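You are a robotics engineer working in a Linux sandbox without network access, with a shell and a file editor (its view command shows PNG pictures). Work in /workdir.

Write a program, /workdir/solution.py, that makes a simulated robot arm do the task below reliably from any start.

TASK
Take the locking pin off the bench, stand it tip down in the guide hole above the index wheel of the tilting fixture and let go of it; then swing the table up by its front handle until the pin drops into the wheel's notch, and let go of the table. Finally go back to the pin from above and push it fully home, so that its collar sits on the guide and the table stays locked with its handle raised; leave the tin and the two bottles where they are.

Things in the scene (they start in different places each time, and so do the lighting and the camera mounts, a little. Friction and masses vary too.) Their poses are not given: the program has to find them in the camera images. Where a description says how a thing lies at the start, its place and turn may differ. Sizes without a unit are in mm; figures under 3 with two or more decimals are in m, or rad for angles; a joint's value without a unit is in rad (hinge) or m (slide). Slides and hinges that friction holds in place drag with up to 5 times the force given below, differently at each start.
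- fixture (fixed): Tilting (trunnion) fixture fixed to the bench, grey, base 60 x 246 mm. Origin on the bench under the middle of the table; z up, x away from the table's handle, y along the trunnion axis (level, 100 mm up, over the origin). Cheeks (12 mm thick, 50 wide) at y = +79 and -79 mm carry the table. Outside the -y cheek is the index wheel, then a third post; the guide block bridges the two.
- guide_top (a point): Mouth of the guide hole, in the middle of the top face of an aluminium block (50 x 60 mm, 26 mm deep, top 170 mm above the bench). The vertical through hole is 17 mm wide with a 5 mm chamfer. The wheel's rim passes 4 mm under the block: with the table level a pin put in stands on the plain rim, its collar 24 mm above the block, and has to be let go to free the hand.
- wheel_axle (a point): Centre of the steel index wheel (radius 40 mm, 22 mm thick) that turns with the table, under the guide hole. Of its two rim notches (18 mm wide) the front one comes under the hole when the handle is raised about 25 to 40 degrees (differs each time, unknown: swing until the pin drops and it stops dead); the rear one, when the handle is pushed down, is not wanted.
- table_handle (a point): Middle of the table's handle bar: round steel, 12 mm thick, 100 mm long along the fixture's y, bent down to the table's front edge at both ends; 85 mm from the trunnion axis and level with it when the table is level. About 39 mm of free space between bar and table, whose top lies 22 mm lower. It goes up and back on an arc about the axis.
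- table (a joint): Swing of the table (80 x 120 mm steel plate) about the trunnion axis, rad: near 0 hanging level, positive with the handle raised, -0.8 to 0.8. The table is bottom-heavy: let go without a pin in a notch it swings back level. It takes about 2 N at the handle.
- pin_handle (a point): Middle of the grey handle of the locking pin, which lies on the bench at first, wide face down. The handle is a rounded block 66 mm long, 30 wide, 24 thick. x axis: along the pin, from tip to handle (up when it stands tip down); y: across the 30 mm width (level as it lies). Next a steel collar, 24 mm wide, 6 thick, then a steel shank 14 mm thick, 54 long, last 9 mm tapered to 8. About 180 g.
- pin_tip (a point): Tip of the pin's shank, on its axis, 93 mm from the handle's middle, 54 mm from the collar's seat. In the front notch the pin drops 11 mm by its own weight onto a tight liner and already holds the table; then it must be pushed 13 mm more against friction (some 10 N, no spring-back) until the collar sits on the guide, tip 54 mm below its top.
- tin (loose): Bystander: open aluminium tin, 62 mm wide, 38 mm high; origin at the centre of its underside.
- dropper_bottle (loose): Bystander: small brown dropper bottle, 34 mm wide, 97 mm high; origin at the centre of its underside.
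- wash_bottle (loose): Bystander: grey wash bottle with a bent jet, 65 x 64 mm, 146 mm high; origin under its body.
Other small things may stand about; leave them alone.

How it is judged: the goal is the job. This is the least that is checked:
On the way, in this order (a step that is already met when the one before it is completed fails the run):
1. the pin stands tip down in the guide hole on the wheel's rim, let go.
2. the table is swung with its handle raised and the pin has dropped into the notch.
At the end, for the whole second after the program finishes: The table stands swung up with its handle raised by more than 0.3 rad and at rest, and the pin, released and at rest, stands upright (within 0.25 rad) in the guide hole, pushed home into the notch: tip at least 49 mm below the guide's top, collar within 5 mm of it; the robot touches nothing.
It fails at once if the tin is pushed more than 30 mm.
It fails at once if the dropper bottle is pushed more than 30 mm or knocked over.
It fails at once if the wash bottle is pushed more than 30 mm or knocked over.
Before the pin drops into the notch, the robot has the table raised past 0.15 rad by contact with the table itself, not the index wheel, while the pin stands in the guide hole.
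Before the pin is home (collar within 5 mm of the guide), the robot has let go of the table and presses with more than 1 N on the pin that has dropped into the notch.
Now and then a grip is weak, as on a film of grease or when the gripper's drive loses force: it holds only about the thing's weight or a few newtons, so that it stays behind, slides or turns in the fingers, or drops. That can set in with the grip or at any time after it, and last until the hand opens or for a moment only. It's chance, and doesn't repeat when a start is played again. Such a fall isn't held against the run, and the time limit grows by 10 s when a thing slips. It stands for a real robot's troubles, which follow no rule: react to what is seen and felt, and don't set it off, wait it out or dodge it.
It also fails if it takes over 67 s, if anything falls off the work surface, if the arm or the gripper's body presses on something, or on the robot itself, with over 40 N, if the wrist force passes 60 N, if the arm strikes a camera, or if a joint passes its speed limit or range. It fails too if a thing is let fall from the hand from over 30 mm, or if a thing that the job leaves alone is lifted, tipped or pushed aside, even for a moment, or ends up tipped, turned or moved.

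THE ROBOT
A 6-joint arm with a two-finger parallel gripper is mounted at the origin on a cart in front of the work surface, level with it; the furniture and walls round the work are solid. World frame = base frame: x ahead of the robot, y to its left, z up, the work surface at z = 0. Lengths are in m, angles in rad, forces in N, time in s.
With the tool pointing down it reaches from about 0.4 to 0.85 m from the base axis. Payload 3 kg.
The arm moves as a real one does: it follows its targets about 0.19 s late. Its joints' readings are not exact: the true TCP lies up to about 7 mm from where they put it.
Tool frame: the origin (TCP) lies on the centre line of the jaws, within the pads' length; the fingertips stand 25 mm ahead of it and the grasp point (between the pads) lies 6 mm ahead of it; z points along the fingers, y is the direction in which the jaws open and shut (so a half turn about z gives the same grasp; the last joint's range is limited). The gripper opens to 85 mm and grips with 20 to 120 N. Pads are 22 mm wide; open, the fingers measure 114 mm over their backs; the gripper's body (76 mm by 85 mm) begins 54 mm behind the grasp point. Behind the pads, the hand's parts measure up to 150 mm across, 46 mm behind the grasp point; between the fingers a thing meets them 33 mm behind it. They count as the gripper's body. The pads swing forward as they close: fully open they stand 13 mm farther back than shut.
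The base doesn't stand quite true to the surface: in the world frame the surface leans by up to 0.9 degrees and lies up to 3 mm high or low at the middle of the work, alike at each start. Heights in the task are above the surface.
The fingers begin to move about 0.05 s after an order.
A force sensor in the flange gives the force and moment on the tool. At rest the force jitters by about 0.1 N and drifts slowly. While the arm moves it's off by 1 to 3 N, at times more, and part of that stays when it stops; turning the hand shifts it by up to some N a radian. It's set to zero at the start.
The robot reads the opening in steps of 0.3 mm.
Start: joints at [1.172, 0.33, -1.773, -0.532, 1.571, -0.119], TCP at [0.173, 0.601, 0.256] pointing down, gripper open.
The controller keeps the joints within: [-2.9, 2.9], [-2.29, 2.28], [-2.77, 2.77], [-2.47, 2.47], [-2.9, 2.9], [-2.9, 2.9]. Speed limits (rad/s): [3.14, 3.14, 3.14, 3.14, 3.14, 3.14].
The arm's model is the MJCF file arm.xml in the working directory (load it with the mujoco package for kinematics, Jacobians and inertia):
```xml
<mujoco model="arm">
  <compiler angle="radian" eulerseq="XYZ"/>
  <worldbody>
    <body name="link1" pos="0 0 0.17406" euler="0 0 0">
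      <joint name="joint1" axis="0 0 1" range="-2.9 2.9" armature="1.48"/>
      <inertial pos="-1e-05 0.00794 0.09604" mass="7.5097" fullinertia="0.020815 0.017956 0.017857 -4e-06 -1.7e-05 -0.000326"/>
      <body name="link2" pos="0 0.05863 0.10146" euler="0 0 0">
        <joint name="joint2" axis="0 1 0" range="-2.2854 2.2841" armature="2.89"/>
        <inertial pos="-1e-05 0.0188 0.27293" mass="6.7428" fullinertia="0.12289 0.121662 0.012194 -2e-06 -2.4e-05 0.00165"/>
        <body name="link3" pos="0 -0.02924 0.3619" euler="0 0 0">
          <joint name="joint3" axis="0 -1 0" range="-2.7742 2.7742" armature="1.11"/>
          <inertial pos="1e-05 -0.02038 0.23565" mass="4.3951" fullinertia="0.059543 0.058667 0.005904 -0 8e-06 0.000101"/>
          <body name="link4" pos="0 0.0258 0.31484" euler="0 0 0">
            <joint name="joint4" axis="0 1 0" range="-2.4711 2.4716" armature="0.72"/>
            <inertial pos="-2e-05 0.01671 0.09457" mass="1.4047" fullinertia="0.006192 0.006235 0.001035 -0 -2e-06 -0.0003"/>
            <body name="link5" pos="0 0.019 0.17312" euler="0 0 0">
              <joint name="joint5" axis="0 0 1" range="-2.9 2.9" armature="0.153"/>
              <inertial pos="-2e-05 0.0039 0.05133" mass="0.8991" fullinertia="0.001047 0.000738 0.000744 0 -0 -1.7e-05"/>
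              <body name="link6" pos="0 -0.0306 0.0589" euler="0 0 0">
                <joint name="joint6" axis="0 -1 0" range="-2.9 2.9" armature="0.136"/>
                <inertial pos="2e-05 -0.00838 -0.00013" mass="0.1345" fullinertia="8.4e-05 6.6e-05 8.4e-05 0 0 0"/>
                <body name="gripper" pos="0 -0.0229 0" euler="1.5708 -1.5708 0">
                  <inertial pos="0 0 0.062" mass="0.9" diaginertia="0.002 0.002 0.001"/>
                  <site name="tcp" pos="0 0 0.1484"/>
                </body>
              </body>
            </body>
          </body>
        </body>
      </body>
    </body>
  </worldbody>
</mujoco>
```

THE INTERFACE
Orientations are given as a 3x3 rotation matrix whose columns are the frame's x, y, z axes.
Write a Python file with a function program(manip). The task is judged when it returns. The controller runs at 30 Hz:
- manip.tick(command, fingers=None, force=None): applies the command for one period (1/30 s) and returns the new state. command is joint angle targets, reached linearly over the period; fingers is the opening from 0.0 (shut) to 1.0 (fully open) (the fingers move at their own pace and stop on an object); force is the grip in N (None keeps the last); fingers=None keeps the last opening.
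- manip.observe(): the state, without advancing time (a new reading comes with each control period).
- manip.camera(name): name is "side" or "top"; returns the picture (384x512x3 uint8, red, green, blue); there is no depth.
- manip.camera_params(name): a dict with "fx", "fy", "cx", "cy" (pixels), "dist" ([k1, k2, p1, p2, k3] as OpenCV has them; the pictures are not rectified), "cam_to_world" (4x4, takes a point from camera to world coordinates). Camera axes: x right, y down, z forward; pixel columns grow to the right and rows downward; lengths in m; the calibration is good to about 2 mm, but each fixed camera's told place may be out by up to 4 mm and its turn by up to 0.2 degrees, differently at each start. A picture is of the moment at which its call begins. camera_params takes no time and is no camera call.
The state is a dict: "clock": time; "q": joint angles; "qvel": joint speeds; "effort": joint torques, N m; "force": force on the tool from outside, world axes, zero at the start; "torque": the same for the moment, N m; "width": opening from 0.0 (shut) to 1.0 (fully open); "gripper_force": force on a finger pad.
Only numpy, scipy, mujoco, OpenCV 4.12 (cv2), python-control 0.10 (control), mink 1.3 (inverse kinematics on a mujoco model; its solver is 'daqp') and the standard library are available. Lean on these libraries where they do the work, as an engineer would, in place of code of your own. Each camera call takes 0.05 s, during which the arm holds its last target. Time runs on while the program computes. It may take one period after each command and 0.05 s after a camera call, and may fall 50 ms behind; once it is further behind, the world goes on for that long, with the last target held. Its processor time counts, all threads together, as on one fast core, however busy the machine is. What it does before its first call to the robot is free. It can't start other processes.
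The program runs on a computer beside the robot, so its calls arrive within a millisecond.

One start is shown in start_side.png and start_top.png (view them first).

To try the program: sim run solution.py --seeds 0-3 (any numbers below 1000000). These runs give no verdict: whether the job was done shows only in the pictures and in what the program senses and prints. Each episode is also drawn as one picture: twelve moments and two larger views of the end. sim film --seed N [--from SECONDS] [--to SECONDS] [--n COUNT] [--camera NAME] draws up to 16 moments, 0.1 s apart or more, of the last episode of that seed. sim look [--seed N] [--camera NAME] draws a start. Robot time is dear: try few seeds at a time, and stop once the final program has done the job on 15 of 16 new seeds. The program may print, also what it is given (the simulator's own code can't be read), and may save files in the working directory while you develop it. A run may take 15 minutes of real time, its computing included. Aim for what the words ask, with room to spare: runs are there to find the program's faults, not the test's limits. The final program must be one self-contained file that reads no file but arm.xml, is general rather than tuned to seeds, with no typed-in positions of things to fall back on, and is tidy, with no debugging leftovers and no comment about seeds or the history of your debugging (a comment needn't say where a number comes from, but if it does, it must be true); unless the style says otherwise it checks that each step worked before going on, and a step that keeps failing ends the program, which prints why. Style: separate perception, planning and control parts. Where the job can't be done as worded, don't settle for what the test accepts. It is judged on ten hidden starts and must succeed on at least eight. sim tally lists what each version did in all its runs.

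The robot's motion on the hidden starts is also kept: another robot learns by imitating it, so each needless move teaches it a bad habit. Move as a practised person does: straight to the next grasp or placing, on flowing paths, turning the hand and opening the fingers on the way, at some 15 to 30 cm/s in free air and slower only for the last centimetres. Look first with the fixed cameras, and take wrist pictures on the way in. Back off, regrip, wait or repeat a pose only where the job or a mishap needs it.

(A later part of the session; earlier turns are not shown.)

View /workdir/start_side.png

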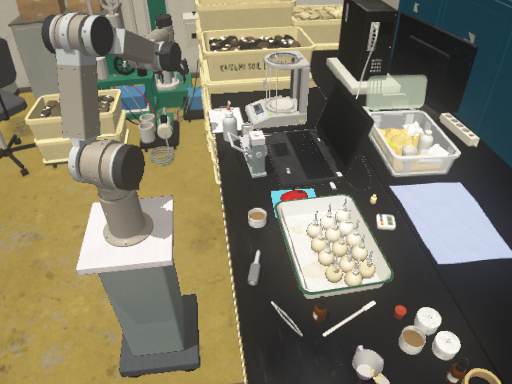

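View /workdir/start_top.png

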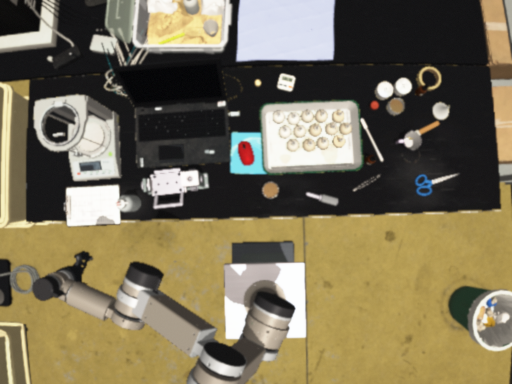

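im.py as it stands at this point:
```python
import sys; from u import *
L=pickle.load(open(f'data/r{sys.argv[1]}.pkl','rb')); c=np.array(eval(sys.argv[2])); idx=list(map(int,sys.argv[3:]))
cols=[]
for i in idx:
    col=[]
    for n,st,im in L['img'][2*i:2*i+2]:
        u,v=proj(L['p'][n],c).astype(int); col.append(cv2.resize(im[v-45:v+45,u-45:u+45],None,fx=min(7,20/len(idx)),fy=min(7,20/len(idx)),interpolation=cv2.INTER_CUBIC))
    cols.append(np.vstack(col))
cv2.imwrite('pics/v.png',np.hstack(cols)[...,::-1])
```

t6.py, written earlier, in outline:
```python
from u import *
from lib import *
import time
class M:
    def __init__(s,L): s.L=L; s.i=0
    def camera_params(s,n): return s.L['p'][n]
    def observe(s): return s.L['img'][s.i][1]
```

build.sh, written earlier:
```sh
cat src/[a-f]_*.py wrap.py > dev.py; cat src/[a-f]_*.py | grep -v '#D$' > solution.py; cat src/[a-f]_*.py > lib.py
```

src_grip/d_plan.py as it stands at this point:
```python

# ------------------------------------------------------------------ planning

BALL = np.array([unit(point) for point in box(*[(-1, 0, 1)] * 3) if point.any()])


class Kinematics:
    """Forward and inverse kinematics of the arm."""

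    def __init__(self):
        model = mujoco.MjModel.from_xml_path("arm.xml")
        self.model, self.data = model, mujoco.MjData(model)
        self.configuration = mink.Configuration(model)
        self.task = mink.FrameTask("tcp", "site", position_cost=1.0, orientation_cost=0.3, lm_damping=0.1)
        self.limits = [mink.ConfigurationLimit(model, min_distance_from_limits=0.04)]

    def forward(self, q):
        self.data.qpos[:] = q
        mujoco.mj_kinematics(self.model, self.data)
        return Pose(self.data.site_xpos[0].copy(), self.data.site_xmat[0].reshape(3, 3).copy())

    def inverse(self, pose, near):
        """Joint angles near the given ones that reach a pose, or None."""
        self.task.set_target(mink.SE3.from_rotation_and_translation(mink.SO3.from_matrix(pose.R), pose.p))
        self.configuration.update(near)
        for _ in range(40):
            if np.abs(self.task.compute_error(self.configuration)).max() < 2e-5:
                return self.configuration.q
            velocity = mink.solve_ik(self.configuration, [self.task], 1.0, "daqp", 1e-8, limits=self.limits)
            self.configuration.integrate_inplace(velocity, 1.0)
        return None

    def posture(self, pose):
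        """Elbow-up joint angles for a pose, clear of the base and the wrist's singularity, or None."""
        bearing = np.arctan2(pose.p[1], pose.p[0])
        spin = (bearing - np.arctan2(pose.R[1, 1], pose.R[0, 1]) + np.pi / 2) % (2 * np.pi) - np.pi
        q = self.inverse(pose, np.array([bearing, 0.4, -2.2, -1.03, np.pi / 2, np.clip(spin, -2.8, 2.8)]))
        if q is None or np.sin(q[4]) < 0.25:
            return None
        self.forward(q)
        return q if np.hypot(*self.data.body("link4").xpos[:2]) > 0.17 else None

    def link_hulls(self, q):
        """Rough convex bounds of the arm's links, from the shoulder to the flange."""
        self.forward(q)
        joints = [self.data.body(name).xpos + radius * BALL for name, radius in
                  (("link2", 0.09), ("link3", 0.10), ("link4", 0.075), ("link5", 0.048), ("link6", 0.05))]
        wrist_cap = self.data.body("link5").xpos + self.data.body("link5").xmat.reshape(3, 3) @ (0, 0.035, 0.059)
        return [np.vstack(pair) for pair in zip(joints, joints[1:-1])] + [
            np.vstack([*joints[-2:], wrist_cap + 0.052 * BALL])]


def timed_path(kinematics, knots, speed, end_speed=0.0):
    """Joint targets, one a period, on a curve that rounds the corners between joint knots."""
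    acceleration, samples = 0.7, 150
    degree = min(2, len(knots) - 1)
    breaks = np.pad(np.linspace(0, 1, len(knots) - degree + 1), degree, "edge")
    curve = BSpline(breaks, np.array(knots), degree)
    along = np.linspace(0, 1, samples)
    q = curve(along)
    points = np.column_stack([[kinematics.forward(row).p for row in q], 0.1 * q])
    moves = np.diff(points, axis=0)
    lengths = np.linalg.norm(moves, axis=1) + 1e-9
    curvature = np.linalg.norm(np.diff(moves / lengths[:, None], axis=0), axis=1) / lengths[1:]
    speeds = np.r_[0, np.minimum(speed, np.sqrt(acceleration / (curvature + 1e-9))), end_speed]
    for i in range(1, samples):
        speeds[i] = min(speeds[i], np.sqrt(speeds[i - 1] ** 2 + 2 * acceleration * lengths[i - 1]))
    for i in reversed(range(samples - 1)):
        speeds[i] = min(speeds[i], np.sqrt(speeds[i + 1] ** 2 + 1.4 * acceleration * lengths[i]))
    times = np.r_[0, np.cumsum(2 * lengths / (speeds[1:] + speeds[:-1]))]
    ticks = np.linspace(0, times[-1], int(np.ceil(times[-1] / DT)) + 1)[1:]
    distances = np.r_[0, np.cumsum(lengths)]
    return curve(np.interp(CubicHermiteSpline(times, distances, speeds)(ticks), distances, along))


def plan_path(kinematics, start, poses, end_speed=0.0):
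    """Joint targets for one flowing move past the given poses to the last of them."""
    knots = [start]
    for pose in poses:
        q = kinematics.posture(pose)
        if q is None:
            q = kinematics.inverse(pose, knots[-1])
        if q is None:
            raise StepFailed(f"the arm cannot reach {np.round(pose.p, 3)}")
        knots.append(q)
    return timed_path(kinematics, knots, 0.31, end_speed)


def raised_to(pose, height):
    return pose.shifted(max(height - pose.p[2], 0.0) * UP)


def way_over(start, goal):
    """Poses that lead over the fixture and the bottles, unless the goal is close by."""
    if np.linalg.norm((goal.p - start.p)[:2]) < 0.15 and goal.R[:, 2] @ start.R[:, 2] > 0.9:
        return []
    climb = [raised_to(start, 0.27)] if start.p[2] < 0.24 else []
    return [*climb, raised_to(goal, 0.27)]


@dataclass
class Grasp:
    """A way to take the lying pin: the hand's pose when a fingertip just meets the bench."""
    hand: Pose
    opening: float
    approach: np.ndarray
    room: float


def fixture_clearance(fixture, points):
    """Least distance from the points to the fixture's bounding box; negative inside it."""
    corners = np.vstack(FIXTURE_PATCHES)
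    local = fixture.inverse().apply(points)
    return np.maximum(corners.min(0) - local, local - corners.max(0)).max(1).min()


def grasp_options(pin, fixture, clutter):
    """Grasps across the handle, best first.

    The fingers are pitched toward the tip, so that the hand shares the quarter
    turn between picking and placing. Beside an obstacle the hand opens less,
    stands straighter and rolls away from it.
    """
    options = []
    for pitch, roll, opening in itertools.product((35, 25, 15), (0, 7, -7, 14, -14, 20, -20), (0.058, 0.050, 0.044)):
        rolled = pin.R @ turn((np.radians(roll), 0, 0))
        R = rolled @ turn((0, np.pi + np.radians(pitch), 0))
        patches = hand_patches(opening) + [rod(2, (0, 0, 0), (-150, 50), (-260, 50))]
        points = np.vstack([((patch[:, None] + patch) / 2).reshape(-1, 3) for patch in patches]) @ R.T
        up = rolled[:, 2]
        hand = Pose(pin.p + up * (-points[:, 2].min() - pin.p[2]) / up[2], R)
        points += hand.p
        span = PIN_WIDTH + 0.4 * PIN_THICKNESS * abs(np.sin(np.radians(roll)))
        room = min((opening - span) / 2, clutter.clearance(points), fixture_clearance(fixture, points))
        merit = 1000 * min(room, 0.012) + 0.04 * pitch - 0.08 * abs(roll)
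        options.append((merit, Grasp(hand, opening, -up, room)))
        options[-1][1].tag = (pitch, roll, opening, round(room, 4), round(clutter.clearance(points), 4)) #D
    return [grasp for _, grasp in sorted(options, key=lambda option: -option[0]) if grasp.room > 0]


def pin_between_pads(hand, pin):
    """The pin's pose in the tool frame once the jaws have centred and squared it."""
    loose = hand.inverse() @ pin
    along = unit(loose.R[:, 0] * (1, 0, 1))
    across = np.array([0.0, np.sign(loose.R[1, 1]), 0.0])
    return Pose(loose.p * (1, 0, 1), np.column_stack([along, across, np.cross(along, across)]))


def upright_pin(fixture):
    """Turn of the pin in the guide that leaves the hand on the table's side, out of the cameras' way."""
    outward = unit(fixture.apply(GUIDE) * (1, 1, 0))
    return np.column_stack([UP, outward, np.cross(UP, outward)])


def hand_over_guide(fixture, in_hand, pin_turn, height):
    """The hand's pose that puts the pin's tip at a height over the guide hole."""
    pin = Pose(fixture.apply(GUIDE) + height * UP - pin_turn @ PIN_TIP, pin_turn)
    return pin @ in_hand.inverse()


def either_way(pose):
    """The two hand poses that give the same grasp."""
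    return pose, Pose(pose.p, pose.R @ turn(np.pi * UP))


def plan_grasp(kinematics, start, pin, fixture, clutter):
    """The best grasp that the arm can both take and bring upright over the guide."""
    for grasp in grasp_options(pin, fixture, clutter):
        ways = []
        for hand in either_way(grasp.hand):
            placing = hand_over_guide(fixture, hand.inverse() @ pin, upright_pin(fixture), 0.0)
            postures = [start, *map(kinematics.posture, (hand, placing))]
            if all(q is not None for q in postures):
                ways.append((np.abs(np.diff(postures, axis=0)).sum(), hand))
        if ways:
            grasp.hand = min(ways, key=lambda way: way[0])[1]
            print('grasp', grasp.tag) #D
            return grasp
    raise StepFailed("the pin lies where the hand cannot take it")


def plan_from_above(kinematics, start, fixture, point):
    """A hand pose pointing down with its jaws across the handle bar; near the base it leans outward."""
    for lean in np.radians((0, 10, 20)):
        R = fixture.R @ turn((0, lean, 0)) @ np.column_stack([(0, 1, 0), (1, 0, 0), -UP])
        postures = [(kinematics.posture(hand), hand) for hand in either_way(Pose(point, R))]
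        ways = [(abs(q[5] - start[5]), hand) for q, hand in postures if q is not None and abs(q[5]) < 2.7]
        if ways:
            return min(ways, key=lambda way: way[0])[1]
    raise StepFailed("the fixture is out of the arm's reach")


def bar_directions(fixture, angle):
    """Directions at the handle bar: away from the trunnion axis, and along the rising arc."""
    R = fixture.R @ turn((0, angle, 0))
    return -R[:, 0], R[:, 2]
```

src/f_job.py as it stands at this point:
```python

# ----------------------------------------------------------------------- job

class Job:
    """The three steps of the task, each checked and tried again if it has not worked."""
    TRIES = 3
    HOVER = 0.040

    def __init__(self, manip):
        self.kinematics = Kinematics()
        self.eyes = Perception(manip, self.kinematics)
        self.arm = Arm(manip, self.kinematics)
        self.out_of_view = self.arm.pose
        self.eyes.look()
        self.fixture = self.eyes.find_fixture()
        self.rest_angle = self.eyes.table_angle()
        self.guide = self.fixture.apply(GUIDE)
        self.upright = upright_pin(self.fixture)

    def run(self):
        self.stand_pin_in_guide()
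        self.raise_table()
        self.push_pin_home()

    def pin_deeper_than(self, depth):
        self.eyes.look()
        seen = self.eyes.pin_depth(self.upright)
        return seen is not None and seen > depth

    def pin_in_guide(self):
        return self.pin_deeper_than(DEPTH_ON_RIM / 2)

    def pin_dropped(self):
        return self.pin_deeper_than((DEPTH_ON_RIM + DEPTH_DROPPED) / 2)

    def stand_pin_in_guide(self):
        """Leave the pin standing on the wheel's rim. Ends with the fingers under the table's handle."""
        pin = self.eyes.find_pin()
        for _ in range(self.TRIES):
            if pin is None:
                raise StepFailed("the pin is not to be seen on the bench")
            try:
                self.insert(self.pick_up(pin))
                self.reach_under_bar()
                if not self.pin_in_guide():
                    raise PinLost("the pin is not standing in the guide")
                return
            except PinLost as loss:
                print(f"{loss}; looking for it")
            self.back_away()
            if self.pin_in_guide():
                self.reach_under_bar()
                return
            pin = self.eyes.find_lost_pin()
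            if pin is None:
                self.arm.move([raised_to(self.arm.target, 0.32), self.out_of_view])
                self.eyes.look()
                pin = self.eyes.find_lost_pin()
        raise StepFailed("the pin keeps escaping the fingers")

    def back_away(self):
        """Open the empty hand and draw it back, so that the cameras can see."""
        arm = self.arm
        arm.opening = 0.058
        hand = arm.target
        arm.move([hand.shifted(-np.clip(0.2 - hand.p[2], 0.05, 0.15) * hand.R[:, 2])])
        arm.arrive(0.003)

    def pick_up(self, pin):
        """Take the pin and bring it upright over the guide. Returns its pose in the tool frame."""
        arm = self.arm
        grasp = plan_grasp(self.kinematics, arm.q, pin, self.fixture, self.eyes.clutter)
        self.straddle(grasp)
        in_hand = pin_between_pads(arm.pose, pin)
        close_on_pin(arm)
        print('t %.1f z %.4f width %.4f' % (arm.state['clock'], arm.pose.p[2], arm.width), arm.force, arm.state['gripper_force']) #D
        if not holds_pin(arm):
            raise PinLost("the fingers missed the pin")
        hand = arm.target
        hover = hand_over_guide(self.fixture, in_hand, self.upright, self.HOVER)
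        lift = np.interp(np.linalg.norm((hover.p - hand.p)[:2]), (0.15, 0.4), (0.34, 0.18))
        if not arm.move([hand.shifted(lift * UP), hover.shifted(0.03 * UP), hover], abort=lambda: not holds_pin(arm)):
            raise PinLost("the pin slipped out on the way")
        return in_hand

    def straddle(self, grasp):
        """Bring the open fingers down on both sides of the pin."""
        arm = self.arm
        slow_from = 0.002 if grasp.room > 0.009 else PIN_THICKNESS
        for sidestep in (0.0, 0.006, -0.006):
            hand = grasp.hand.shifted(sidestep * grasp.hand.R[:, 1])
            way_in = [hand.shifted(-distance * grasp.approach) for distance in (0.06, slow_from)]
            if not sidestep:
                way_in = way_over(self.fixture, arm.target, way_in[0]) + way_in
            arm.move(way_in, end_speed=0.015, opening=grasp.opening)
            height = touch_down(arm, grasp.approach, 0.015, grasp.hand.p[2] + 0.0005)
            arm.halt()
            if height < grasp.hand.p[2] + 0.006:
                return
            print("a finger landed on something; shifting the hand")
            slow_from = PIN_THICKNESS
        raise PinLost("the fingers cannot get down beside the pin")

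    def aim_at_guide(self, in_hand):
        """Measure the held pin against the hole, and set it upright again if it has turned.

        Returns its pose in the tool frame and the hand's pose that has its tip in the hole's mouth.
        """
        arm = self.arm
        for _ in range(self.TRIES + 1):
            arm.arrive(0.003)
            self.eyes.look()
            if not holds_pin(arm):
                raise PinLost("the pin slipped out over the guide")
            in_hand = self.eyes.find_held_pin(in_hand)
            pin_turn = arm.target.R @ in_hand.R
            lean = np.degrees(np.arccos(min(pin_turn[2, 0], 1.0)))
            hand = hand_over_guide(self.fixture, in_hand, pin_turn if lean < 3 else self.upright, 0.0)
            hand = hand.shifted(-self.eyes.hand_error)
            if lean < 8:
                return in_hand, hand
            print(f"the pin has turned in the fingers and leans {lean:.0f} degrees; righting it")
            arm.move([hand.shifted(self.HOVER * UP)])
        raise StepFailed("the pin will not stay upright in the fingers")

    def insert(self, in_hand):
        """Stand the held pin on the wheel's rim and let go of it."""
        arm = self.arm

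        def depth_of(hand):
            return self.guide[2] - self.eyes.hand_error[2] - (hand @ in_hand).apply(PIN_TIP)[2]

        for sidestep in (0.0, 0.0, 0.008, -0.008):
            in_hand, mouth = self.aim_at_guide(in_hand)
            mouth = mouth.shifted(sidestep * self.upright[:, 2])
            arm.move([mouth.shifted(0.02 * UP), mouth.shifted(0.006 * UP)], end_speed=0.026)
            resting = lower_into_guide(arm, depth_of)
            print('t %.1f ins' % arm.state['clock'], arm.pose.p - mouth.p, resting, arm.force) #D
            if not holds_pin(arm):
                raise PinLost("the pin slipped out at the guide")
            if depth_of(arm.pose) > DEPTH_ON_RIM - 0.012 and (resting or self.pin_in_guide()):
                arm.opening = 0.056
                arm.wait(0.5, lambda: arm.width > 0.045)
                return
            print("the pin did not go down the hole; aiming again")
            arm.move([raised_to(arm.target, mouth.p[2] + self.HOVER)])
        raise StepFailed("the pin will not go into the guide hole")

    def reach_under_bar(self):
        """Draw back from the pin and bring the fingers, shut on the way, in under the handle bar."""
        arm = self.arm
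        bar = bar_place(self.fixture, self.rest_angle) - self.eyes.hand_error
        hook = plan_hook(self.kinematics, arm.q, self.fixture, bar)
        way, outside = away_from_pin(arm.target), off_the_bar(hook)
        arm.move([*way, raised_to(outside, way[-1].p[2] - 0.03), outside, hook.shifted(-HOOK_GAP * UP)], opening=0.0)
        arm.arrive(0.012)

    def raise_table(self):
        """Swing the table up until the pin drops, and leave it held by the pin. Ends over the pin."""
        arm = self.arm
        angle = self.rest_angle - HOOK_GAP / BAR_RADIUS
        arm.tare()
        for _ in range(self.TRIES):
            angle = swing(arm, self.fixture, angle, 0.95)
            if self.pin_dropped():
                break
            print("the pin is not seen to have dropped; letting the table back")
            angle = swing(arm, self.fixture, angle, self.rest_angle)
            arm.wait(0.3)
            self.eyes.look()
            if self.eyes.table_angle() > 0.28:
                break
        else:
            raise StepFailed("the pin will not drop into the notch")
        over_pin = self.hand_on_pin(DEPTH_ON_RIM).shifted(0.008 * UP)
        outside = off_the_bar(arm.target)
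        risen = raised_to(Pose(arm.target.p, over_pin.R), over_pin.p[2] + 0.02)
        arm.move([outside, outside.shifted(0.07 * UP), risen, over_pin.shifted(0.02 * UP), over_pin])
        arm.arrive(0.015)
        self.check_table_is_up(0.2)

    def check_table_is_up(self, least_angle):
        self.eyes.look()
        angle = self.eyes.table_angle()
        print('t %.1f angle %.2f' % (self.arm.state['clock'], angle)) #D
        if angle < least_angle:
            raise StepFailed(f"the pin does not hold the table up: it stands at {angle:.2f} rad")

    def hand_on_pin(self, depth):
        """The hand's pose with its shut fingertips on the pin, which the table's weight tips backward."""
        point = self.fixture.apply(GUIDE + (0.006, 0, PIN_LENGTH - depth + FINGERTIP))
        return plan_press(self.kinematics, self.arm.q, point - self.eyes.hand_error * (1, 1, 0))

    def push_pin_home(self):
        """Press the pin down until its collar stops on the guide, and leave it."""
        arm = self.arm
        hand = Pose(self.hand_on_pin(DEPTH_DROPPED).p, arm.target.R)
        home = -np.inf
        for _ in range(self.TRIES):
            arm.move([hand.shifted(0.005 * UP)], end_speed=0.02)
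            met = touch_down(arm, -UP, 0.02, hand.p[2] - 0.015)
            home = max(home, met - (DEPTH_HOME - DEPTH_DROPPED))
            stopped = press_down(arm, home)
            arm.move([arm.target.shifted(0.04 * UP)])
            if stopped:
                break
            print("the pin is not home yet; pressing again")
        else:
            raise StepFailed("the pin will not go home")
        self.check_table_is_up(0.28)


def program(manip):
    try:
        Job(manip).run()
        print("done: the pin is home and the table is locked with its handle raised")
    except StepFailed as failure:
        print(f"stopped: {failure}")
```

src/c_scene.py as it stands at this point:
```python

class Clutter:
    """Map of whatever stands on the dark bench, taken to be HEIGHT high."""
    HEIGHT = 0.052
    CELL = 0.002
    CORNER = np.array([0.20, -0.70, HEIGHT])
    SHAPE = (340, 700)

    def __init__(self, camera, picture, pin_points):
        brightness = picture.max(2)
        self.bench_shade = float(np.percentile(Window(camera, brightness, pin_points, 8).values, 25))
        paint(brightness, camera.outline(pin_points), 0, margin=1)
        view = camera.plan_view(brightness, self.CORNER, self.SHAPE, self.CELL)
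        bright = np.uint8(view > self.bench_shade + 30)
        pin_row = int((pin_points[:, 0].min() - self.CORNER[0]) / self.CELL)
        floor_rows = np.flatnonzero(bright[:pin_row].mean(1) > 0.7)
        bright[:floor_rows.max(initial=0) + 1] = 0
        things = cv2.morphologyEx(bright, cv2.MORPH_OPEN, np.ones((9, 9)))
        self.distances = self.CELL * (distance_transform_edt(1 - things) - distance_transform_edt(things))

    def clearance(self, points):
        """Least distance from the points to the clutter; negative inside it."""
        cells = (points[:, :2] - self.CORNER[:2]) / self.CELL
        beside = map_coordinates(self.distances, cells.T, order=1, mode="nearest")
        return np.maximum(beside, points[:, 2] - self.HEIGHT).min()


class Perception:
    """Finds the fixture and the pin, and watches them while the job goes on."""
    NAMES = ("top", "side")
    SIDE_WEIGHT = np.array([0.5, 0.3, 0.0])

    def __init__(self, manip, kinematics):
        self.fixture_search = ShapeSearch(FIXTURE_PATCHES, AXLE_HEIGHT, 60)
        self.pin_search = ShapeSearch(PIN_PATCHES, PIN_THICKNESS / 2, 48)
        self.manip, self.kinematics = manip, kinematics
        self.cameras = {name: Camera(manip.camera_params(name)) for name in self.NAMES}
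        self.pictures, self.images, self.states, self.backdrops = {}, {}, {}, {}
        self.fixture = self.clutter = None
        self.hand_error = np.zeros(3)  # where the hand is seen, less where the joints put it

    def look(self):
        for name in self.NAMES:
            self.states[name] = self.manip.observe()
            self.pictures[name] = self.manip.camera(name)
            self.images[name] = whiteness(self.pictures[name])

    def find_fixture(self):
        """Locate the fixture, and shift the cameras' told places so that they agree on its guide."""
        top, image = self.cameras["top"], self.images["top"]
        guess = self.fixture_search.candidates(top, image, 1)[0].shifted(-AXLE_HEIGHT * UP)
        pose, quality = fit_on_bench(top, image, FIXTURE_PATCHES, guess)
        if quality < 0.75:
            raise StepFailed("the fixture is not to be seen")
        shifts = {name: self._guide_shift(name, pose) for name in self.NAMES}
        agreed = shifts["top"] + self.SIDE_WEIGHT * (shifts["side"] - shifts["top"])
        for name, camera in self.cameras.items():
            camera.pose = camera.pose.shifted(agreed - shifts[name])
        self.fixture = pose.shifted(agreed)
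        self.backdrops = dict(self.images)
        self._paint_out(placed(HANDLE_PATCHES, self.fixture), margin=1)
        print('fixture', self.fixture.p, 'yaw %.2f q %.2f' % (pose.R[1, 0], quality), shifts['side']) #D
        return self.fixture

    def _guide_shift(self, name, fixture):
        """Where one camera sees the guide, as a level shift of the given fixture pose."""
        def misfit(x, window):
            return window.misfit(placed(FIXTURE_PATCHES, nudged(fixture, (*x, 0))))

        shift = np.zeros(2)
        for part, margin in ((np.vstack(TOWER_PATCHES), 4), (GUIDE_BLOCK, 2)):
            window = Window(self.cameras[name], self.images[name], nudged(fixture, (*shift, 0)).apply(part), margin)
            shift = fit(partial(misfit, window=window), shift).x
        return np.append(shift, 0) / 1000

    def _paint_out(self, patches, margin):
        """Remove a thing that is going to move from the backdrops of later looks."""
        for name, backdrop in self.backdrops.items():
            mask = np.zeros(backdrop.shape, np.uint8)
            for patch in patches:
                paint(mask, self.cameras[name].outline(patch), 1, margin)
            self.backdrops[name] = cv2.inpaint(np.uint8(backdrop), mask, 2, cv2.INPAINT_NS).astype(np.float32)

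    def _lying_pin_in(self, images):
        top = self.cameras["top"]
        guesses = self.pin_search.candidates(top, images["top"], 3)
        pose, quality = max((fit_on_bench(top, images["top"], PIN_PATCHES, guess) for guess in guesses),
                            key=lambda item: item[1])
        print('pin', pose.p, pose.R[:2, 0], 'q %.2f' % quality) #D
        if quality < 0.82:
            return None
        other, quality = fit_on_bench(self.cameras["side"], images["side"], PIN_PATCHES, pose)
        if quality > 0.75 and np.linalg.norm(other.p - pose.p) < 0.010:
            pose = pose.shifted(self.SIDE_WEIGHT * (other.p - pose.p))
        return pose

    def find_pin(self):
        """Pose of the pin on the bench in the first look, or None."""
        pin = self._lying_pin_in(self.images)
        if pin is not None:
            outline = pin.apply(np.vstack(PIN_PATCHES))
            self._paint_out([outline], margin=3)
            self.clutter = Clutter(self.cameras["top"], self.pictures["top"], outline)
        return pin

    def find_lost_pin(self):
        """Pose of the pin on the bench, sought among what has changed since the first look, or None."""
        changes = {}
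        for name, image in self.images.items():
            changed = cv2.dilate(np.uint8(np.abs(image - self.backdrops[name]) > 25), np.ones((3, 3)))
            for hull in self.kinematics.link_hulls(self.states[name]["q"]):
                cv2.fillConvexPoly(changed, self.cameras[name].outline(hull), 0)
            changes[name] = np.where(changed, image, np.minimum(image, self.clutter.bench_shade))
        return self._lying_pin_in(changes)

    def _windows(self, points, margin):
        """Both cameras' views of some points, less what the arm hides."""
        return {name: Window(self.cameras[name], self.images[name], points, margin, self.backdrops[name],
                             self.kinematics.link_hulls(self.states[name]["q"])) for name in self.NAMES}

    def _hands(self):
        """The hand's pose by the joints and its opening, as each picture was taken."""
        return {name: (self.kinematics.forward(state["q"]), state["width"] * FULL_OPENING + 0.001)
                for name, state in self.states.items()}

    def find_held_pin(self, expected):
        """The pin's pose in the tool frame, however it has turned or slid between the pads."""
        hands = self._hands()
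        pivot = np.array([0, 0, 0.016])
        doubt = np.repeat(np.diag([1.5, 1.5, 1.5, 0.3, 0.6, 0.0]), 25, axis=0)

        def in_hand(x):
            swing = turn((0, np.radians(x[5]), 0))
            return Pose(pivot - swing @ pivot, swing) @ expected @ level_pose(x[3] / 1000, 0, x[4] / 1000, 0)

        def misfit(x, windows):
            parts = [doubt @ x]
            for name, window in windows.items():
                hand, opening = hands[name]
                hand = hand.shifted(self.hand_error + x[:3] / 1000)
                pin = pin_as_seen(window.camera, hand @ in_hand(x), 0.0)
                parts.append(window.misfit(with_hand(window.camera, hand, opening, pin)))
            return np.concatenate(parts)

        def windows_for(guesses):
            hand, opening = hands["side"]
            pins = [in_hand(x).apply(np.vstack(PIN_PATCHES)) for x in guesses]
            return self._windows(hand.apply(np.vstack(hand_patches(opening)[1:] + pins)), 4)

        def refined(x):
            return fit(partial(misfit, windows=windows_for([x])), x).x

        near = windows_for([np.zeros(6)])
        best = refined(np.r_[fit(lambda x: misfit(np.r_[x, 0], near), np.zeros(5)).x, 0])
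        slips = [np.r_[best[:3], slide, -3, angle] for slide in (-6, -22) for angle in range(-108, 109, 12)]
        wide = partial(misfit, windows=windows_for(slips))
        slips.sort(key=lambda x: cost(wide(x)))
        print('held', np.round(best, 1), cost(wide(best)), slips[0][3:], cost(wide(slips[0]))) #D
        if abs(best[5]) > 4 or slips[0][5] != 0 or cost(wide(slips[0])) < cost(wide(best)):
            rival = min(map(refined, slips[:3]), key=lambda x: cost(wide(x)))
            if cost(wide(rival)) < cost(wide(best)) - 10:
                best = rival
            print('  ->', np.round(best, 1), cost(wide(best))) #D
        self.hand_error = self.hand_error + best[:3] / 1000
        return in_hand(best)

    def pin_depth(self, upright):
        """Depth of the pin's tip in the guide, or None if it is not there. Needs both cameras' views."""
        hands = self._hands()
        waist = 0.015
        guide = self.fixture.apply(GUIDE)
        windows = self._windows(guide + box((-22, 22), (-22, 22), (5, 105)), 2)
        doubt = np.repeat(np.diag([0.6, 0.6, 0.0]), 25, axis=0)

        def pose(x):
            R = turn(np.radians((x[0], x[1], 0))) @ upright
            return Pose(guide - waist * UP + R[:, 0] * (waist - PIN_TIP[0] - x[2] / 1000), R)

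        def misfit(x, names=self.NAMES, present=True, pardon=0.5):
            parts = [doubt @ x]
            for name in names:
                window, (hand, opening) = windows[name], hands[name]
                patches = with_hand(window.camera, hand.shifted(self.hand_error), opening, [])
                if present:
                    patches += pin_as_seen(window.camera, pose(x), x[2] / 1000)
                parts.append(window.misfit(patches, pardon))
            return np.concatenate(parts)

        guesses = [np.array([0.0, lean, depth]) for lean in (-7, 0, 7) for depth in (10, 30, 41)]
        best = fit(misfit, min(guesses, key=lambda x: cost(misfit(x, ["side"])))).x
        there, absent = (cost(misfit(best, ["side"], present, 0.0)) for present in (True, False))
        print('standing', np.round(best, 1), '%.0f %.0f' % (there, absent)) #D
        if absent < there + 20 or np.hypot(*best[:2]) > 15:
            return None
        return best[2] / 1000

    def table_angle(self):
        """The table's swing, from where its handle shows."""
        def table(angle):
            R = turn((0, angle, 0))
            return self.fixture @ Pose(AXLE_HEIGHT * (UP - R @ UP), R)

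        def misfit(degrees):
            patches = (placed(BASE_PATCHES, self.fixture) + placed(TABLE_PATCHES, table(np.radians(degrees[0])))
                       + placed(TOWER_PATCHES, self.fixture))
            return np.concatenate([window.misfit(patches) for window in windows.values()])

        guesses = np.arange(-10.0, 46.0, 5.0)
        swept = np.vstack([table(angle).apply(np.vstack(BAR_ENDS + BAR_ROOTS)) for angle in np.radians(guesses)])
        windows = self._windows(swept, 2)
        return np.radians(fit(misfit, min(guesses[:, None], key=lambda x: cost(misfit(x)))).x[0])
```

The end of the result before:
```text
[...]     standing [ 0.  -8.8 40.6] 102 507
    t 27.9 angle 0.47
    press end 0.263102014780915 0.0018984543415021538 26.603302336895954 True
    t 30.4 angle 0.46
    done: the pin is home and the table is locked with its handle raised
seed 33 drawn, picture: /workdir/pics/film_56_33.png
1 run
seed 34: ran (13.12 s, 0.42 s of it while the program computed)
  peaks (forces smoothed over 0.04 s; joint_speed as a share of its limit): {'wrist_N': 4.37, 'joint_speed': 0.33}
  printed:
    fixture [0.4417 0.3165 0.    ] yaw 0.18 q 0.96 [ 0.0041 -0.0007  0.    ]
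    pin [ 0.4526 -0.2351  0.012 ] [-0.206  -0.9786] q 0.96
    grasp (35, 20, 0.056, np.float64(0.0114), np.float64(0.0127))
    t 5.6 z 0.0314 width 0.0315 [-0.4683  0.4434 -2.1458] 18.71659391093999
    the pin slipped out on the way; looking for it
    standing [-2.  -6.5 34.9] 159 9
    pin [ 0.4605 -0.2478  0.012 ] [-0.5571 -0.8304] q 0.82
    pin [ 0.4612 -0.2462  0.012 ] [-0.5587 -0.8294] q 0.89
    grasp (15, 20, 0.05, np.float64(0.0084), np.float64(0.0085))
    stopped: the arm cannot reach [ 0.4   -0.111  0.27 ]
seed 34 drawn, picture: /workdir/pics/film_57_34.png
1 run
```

```bash
cd /workdir; python im.py 33 "(.43,-.12,.02)" 0 1 2; cp pics/v.png pics/w.png; python im.py 34 "(.45,-.24,.02)" 0 1 2; python -c "
import cv2,numpy as np; cv2.imwrite('pics/v.png',np.vstack([cv2.imread('pics/w.png')[:600],cv2.imread('pics/v.png')[:600]]))"
```

View /workdir/pics/v.png

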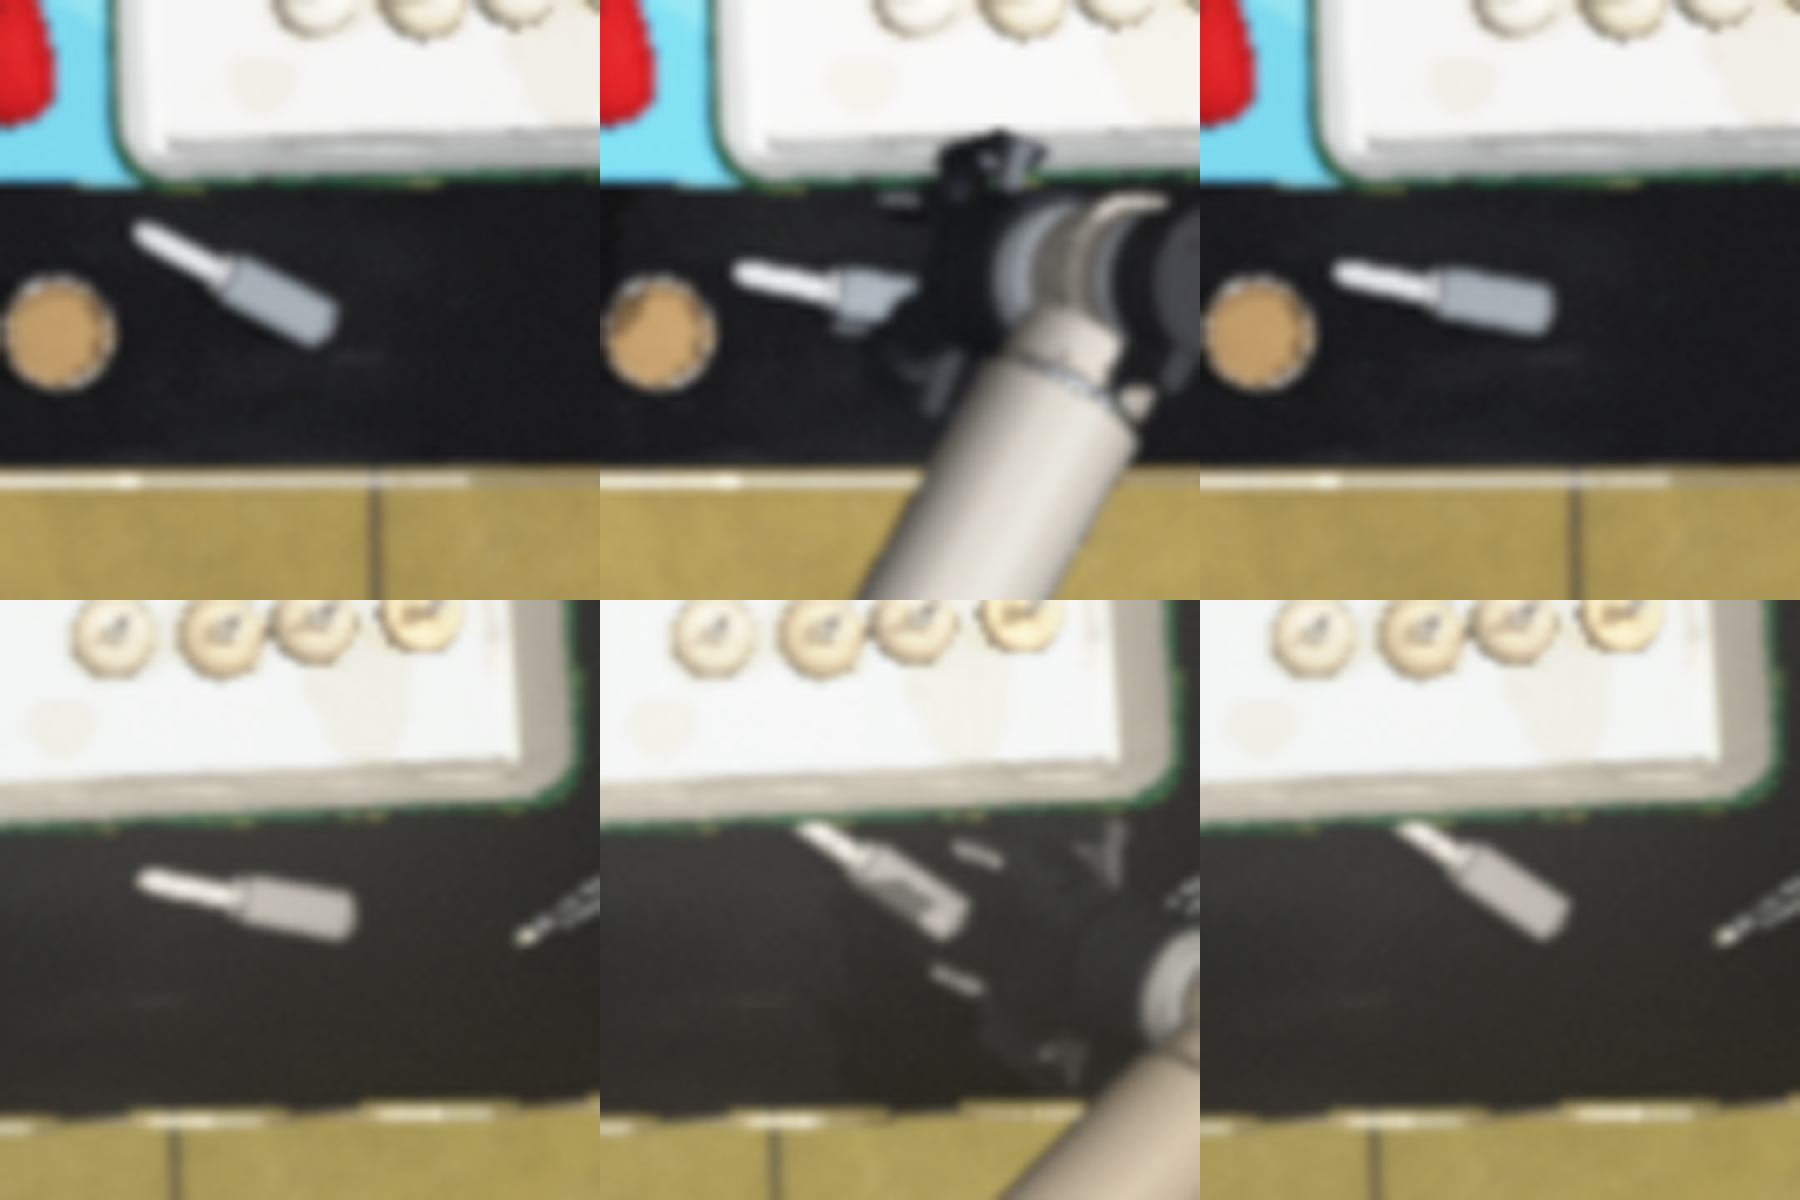

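```bash
cd /workdir; python - <<'E'
s=open('src/d_plan.py').read()
a=s.index('def plan_path'); b=s.index('def raised_to')
s=s[:a]+'''def passing_posture(kinematics, pose):
    """Joint angles for a pose that is only passed by. If need be the hand stands straighter or farther out."""
    tilt = np.cross(pose.R[:, 2], -UP)
    for outward, straighter in itertools.product((0.0, 0.04, 0.08), (0.0, 0.3, 0.6, 1.0)):
        q = kinematics.posture(Pose(pose.p + outward * unit(pose.p * (1, 1, 0)), turn(straighter * tilt) @ pose.R))
        if q is not None:
            return q
    return None


def plan_path(kinematics, start, poses, end_speed=0.0):
    """Joint targets for one flowing move past the given poses to the last of them."""
    end = kinematics.posture(poses[-1])
    knots = [start, *(passing_posture(kinematics, pose) for pose in poses[:-1]),
             kinematics.inverse(poses[-1], start) if end is None else end]
    if any(q is None for q in knots):
        raise StepFailed(f"the arm has no way to {np.round(poses[-1].p, 3)}")
    return timed_path(kinematics, rounded_curve(kinematics, knots), end_speed)


'''+s[b:]
s=s.replace("            if all(q is not None for q in postures):\n                ways.append((np.abs(np.diff","            if all(q is not None and abs(q[5]) < 2.75 for q in postures[1:]):\n                ways.append((np.abs(np.diff")
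s=s.replace("map(kinematics.posture, (hand, placing))]","map(kinematics.posture, (hand.shifted(-0.06 * grasp.approach), hand, placing))]")
open('src/d_plan.py','w').write(s)
s=open('src/f_job.py').read()
a=s.index('            pin = self.eyes.find_lost_pin()'); b=s.index('        raise StepFailed("the pin keeps')
s=s[:a]+"            pin = self.seek_lost_pin()\n"+s[b:]
s=s.replace('''    def pick_up''','''    def seek_lost_pin(self):
        """Find the pin in the last look; if the arm may be hiding it, swing aside and look again."""
        pin = self.eyes.find_lost_pin()
        hand = self.arm.target
        for swing_by in (-0.5, 0.5):
            if pin is None:
                aside = level_pose(0, 0, 0, np.arctan2(hand.p[1], hand.p[0]) + swing_by).apply((0.48, 0, 0.32))
                self.arm.move([raised_to(self.arm.target, 0.30), pointing_down(self.kinematics, self.arm.q, aside)])
                self.eyes.look()
                pin = self.eyes.find_lost_pin()
        return pin

    def pick_up''').replace("        self.out_of_view = self.arm.pose\n","")
open('src/f_job.py','w').write(s)
E
sed -i 's/plan_press/pointing_down/; s/"the pin.s top is out of the arm.s reach"/f"the hand cannot point down at {np.round(point, 3)}"/' src/d_plan.py src/f_job.py t7.py; sed -i 's/quality < 0.82/quality < 0.8/' src/c_scene.py; sh build.sh
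cat > t13.py <<'E'
from t6 import *
import io,contextlib
from multiprocessing import Pool
L=pickle.load(open('data/e2/r18.pkl','rb')); e=Perception(M(L),K); e.look(); e.find_fixture(); e.find_pin(); q0=L['img'][0][1]['q']
d=e.clutter.distances; th=(d<0); th[:140]=0; th[:,420:]=0; e.clutter.distances=.002*(distance_transform_edt(~th)-distance_transform_edt(th))
def one(i):
    r=np.random.default_rng(i); u=r.uniform; wild=i>=400
    F=level_pose(u(.385,.49),u(.23,.38),0,u(-.12,.35)); P=level_pose(u(.37,.47),u(-.34,-.03),.012,u(-np.pi,np.pi) if wild else u(-2.4,-1.15))
    tag=(i,F.p[:2].round(3),round(F.R[1,0],2),P.p[:2].round(3),round(np.arctan2(P.R[1,0],P.R[0,0]),2)); Q=[q0[None]]
    def mv(p): Q.append(plan_path(K,Q[-1][-1],p))
    try:
      with contextlib.redirect_stdout(io.StringIO()):
        g=plan_grasp(K,q0,P,F,e.clutter); w=[g.hand.shifted(-x*g.approach) for x in(.06,0)]; mv(way_over(F,K.forward(q0),w[0])+w)
        ih=pin_between_pads(g.hand,P); h=hand_over_guide(F,ih,upright_pin(F),.04); mv([g.hand.shifted(np.interp(np.linalg.norm((h.p-g.hand.p)[:2]),(.15,.4),(.34,.18))*UP),h.shifted(.03*UP),h])
        cl=min(fixture_clearance(F,K.forward(q).apply(np.vstack(hand_patches(.056)))) for q in Q[1])
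        cl2=min(fixture_clearance(F,(K.forward(q)@ih).apply(np.vstack(PIN_PATCHES))) for q in Q[2])
        h=h.shifted(-.07*UP); mv([h]); k=plan_hook(K,Q[-1][-1],F,bar_place(F,.02)-.008*UP); w=away_from_pin(h); o=off_the_bar(k); mv([*w,raised_to(o,w[-1].p[2]-.03),o,k.shifted(-HOOK_GAP*UP)])
        k=k.shifted(bar_place(F,.85)-bar_place(F,.02)); mv([k]); o=off_the_bar(k); p=pointing_down(K,Q[-1][-1],F.apply(GUIDE+(.006,0,.129)))
        mv([o,o.shifted(.07*UP),raised_to(Pose(k.p,p.R),p.p[2]+.02),p.shifted(.02*UP),p])
    except StepFailed as x: return tag,str(x),len(Q)
    A=np.vstack(Q); room=[]
    for q in A: K.forward(q); x,y,z=K.data.body('link4').xpos; room.append((np.linalg.norm((x,y,max(0,z-.2755))),z))
    room=np.min(room,0); v=np.abs(np.diff(A,axis=0)).max()*30; tr=np.abs(np.diff(A[:,5])).sum()
    if room[0]<.155 or room[1]<.08 or v>2.6 or (tr>4.5 and not wild) or min(cl,cl2)<.025 or A[:,2].min()<-2.72: return tag,g.tag[:3],'room',room.round(3),'v %.1f q6 %.1f cl %.3f %.3f q3 %.2f'%(v,tr,cl,cl2,A[:,2].min())
with Pool(4) as p: R=[r for r in p.map(one,range(460)) if r]
print(len(R))
for r in R: print(str(r).replace('np.float64','').replace('array',''))
E
OPENBLAS_NUM_THREADS=1 python t13.py
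```

```text
fixture [0.4569 0.3065 0.    ] yaw -0.02 q 0.98 [-0.0042 -0.0008  0.    ]
pin [ 0.4668 -0.2123  0.012 ] [-0.0605 -0.9982] q 0.98
32
((15, ([0.458, 0.352]), (0.04), ([ 0.374, -0.163]), (-2.22)), (35, 0, 0.056), 'room', ([0.155, 0.227]), 'v 1.7 q6 3.5 cl 0.051 0.039 q3 -2.73')
((16, ([0.445, 0.295]), (-0.08), ([ 0.405, -0.147]), (-2.37)), (25, 0, 0.056), 'room', ([0.157, 0.199]), 'v 1.6 q6 3.3 cl 0.051 0.040 q3 -2.73')
((31, ([0.48, 0.24]), (0.19), ([ 0.417, -0.13 ]), (-2.35)), (35, 0, 0.056), 'room', ([0.158, 0.16 ]), 'v 1.8 q6 3.5 cl 0.044 0.040 q3 -2.72')
((35, ([0.42 , 0.299]), (0.31), ([ 0.465, -0.31 ]), (-2.4)), (15, 20, 0.05), 'room', ([0.178, 0.134]), 'v 1.8 q6 4.5 cl 0.053 0.039 q3 -2.66')
((49, ([0.423, 0.319]), (0.06), ([ 0.432, -0.137]), (-2.38)), (35, 0, 0.056), 'room', ([0.155, 0.177]), 'v 1.6 q6 3.0 cl 0.049 0.039 q3 -2.73')
((70, ([0.425, 0.339]), (0.03), ([ 0.467, -0.11 ]), (-1.83)), (35, 20, 0.041), 'room', ([0.156, 0.179]), 'v 1.6 q6 3.5 cl 0.044 0.038 q3 -2.73')
((90, ([0.424, 0.332]), (0.12), ([ 0.412, -0.124]), (-2.24)), (35, 0, 0.056), 'room', ([0.155, 0.201]), 'v 1.6 q6 3.5 cl 0.049 0.039 q3 -2.73')
((93, ([0.488, 0.311]), (0.1), ([ 0.413, -0.134]), (-2.33)), (35, 0, 0.056), 'room', ([0.156, 0.19 ]), 'v 1.6 q6 3.3 cl 0.048 0.040 q3 -2.73')
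((148, ([0.452, 0.312]), (0.23), ([ 0.437, -0.22 ]), (-1.22)), (15, 14, 0.056), 'room', ([0.202, 0.164]), 'v 2.0 q6 4.8 cl 0.053 0.040 q3 -2.57')
((165, ([0.434, 0.317]), (0.24), ([ 0.464, -0.074]), (-2.25)), (15, 14, 0.041), 'room', ([0.156, 0.147]), 'v 1.9 q6 3.9 cl 0.042 0.040 q3 -2.73')
((168, ([0.413, 0.236]), (0.26), ([ 0.451, -0.153]), (-1.97)), (35, 20, 0.056), 'room', ([0.155, 0.172]), 'v 1.7 q6 3.8 cl 0.039 0.040 q3 -2.73')
((184, ([0.387, 0.318]), (0.29), ([ 0.442, -0.091]), (-2.1)), (35, 7, 0.056), 'room', ([0.154, 0.18 ]), 'v 1.7 q6 4.0 cl 0.044 0.040 q3 -2.74')
((196, ([0.478, 0.293]), (0.22), ([ 0.463, -0.305]), (-2.38)), (15, 14, 0.05), 'room', ([0.196, 0.145]), 'v 2.0 q6 4.7 cl 0.053 0.039 q3 -2.59')
((221, ([0.433, 0.269]), (0.3), ([ 0.437, -0.241]), (-1.3)), (15, 14, 0.056), 'room', ([0.188, 0.199]), 'v 1.7 q6 4.8 cl 0.052 0.039 q3 -2.62')
((226, ([0.456, 0.335]), (0.32), ([ 0.453, -0.151]), (-2.27)), (15, 14, 0.056), 'room', ([0.155, 0.138]), 'v 2.1 q6 4.4 cl 0.049 0.035 q3 -2.73')
((246, ([0.412, 0.278]), (0.25), ([ 0.442, -0.102]), (-2.13)), (35, 7, 0.056), 'room', ([0.158, 0.178]), 'v 1.7 q6 3.9 cl 0.041 0.040 q3 -2.72')
((257, ([0.463, 0.357]), (0.14), ([ 0.464, -0.046]), (-1.97)), (15, 14, 0.041), 'room', ([0.155, 0.16 ]), 'v 1.8 q6 4.1 cl 0.046 0.040 q3 -2.73')
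((260, ([0.483, 0.334]), (0.21), ([ 0.379, -0.175]), (-2.31)), (35, 0, 0.056), 'room', ([0.153, 0.163]), 'v 1.6 q6 3.8 cl 0.050 0.038 q3 -2.74')
((262, ([0.473, 0.319]), (0.29), ([ 0.45 , -0.067]), (-2.34)), (35, 0, 0.05), 'room', ([0.156, 0.133]), 'v 1.9 q6 3.1 cl 0.046 0.040 q3 -2.73')
((280, ([0.49 , 0.339]), (0.24), ([ 0.447, -0.08 ]), (-1.87)), (35, 14, 0.056), 'room', ([0.156, 0.152]), 'v 1.7 q6 3.8 cl 0.042 0.040 q3 -2.73')
((288, ([0.462, 0.285]), (0.31), ([ 0.458, -0.283]), (-2.26)), (15, 20, 0.056), 'room', ([0.176, 0.141]), 'v 2.0 q6 5.0 cl 0.050 0.038 q3 -2.66')
((292, ([0.462, 0.336]), (0.22), ([ 0.455, -0.261]), (-2.08)), (15, 20, 0.056), 'room', ([0.175, 0.154]), 'v 1.9 q6 4.8 cl 0.054 0.039 q3 -2.67')
((307, ([0.451, 0.331]), (0.19), ([ 0.46 , -0.268]), (-2.25)), (15, 14, 0.05), 'room', ([0.188, 0.167]), 'v 1.8 q6 4.5 cl 0.055 0.039 q3 -2.62')
((338, ([0.464, 0.373]), (0.11), ([ 0.431, -0.072]), (-2.19)), (35, 0, 0.056), 'room', ([0.157, 0.188]), 'v 1.7 q6 3.1 cl 0.050 0.040 q3 -2.73')
((348, ([0.407, 0.325]), (0.07), ([ 0.433, -0.11 ]), (-2.32)), (35, 0, 0.056), 'room', ([0.155, 0.179]), 'v 1.6 q6 3.0 cl 0.048 0.040 q3 -2.73')
((357, ([0.414, 0.271]), (-0.06), ([ 0.47 , -0.306]), (-2.14)), (15, 20, 0.041), 'room', ([0.194, 0.152]), 'v 1.6 q6 4.5 cl 0.050 0.033 q3 -2.60')
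((384, ([0.432, 0.374]), (0.18), ([ 0.454, -0.165]), (-2.06)), (35, 20, 0.056), 'room', ([0.155, 0.156]), 'v 1.6 q6 3.8 cl 0.054 0.037 q3 -2.73')
((392, ([0.411, 0.293]), (0.3), ([ 0.389, -0.156]), (-2.27)), (35, 0, 0.056), 'room', ([0.158, 0.183]), 'v 1.7 q6 4.0 cl 0.048 0.039 q3 -2.72')
((397, ([0.43 , 0.349]), (0.13), ([ 0.4  , -0.103]), (-2.11)), (35, 0, 0.056), 'room', ([0.158, 0.219]), 'v 1.6 q6 3.6 cl 0.049 0.040 q3 -2.72')
((412, ([0.459, 0.305]), (-0.04), ([ 0.381, -0.139]), (2.8)), 'the pin lies where the hand cannot take it', 1)
((417, ([0.485, 0.295]), (0.26), ([ 0.41 , -0.149]), (-2.57)), (35, -7, 0.056), 'room', ([0.155, 0.13 ]), 'v 1.9 q6 3.2 cl 0.048 0.038 q3 -2.73')
((441, ([0.407, 0.312]), (0.14), ([ 0.462, -0.194]), (-2.27)), (25, 20, 0.045), 'room', ([0.156, 0.126]), 'v 1.7 q6 3.8 cl 0.050 0.033 q3 -2.73')
```

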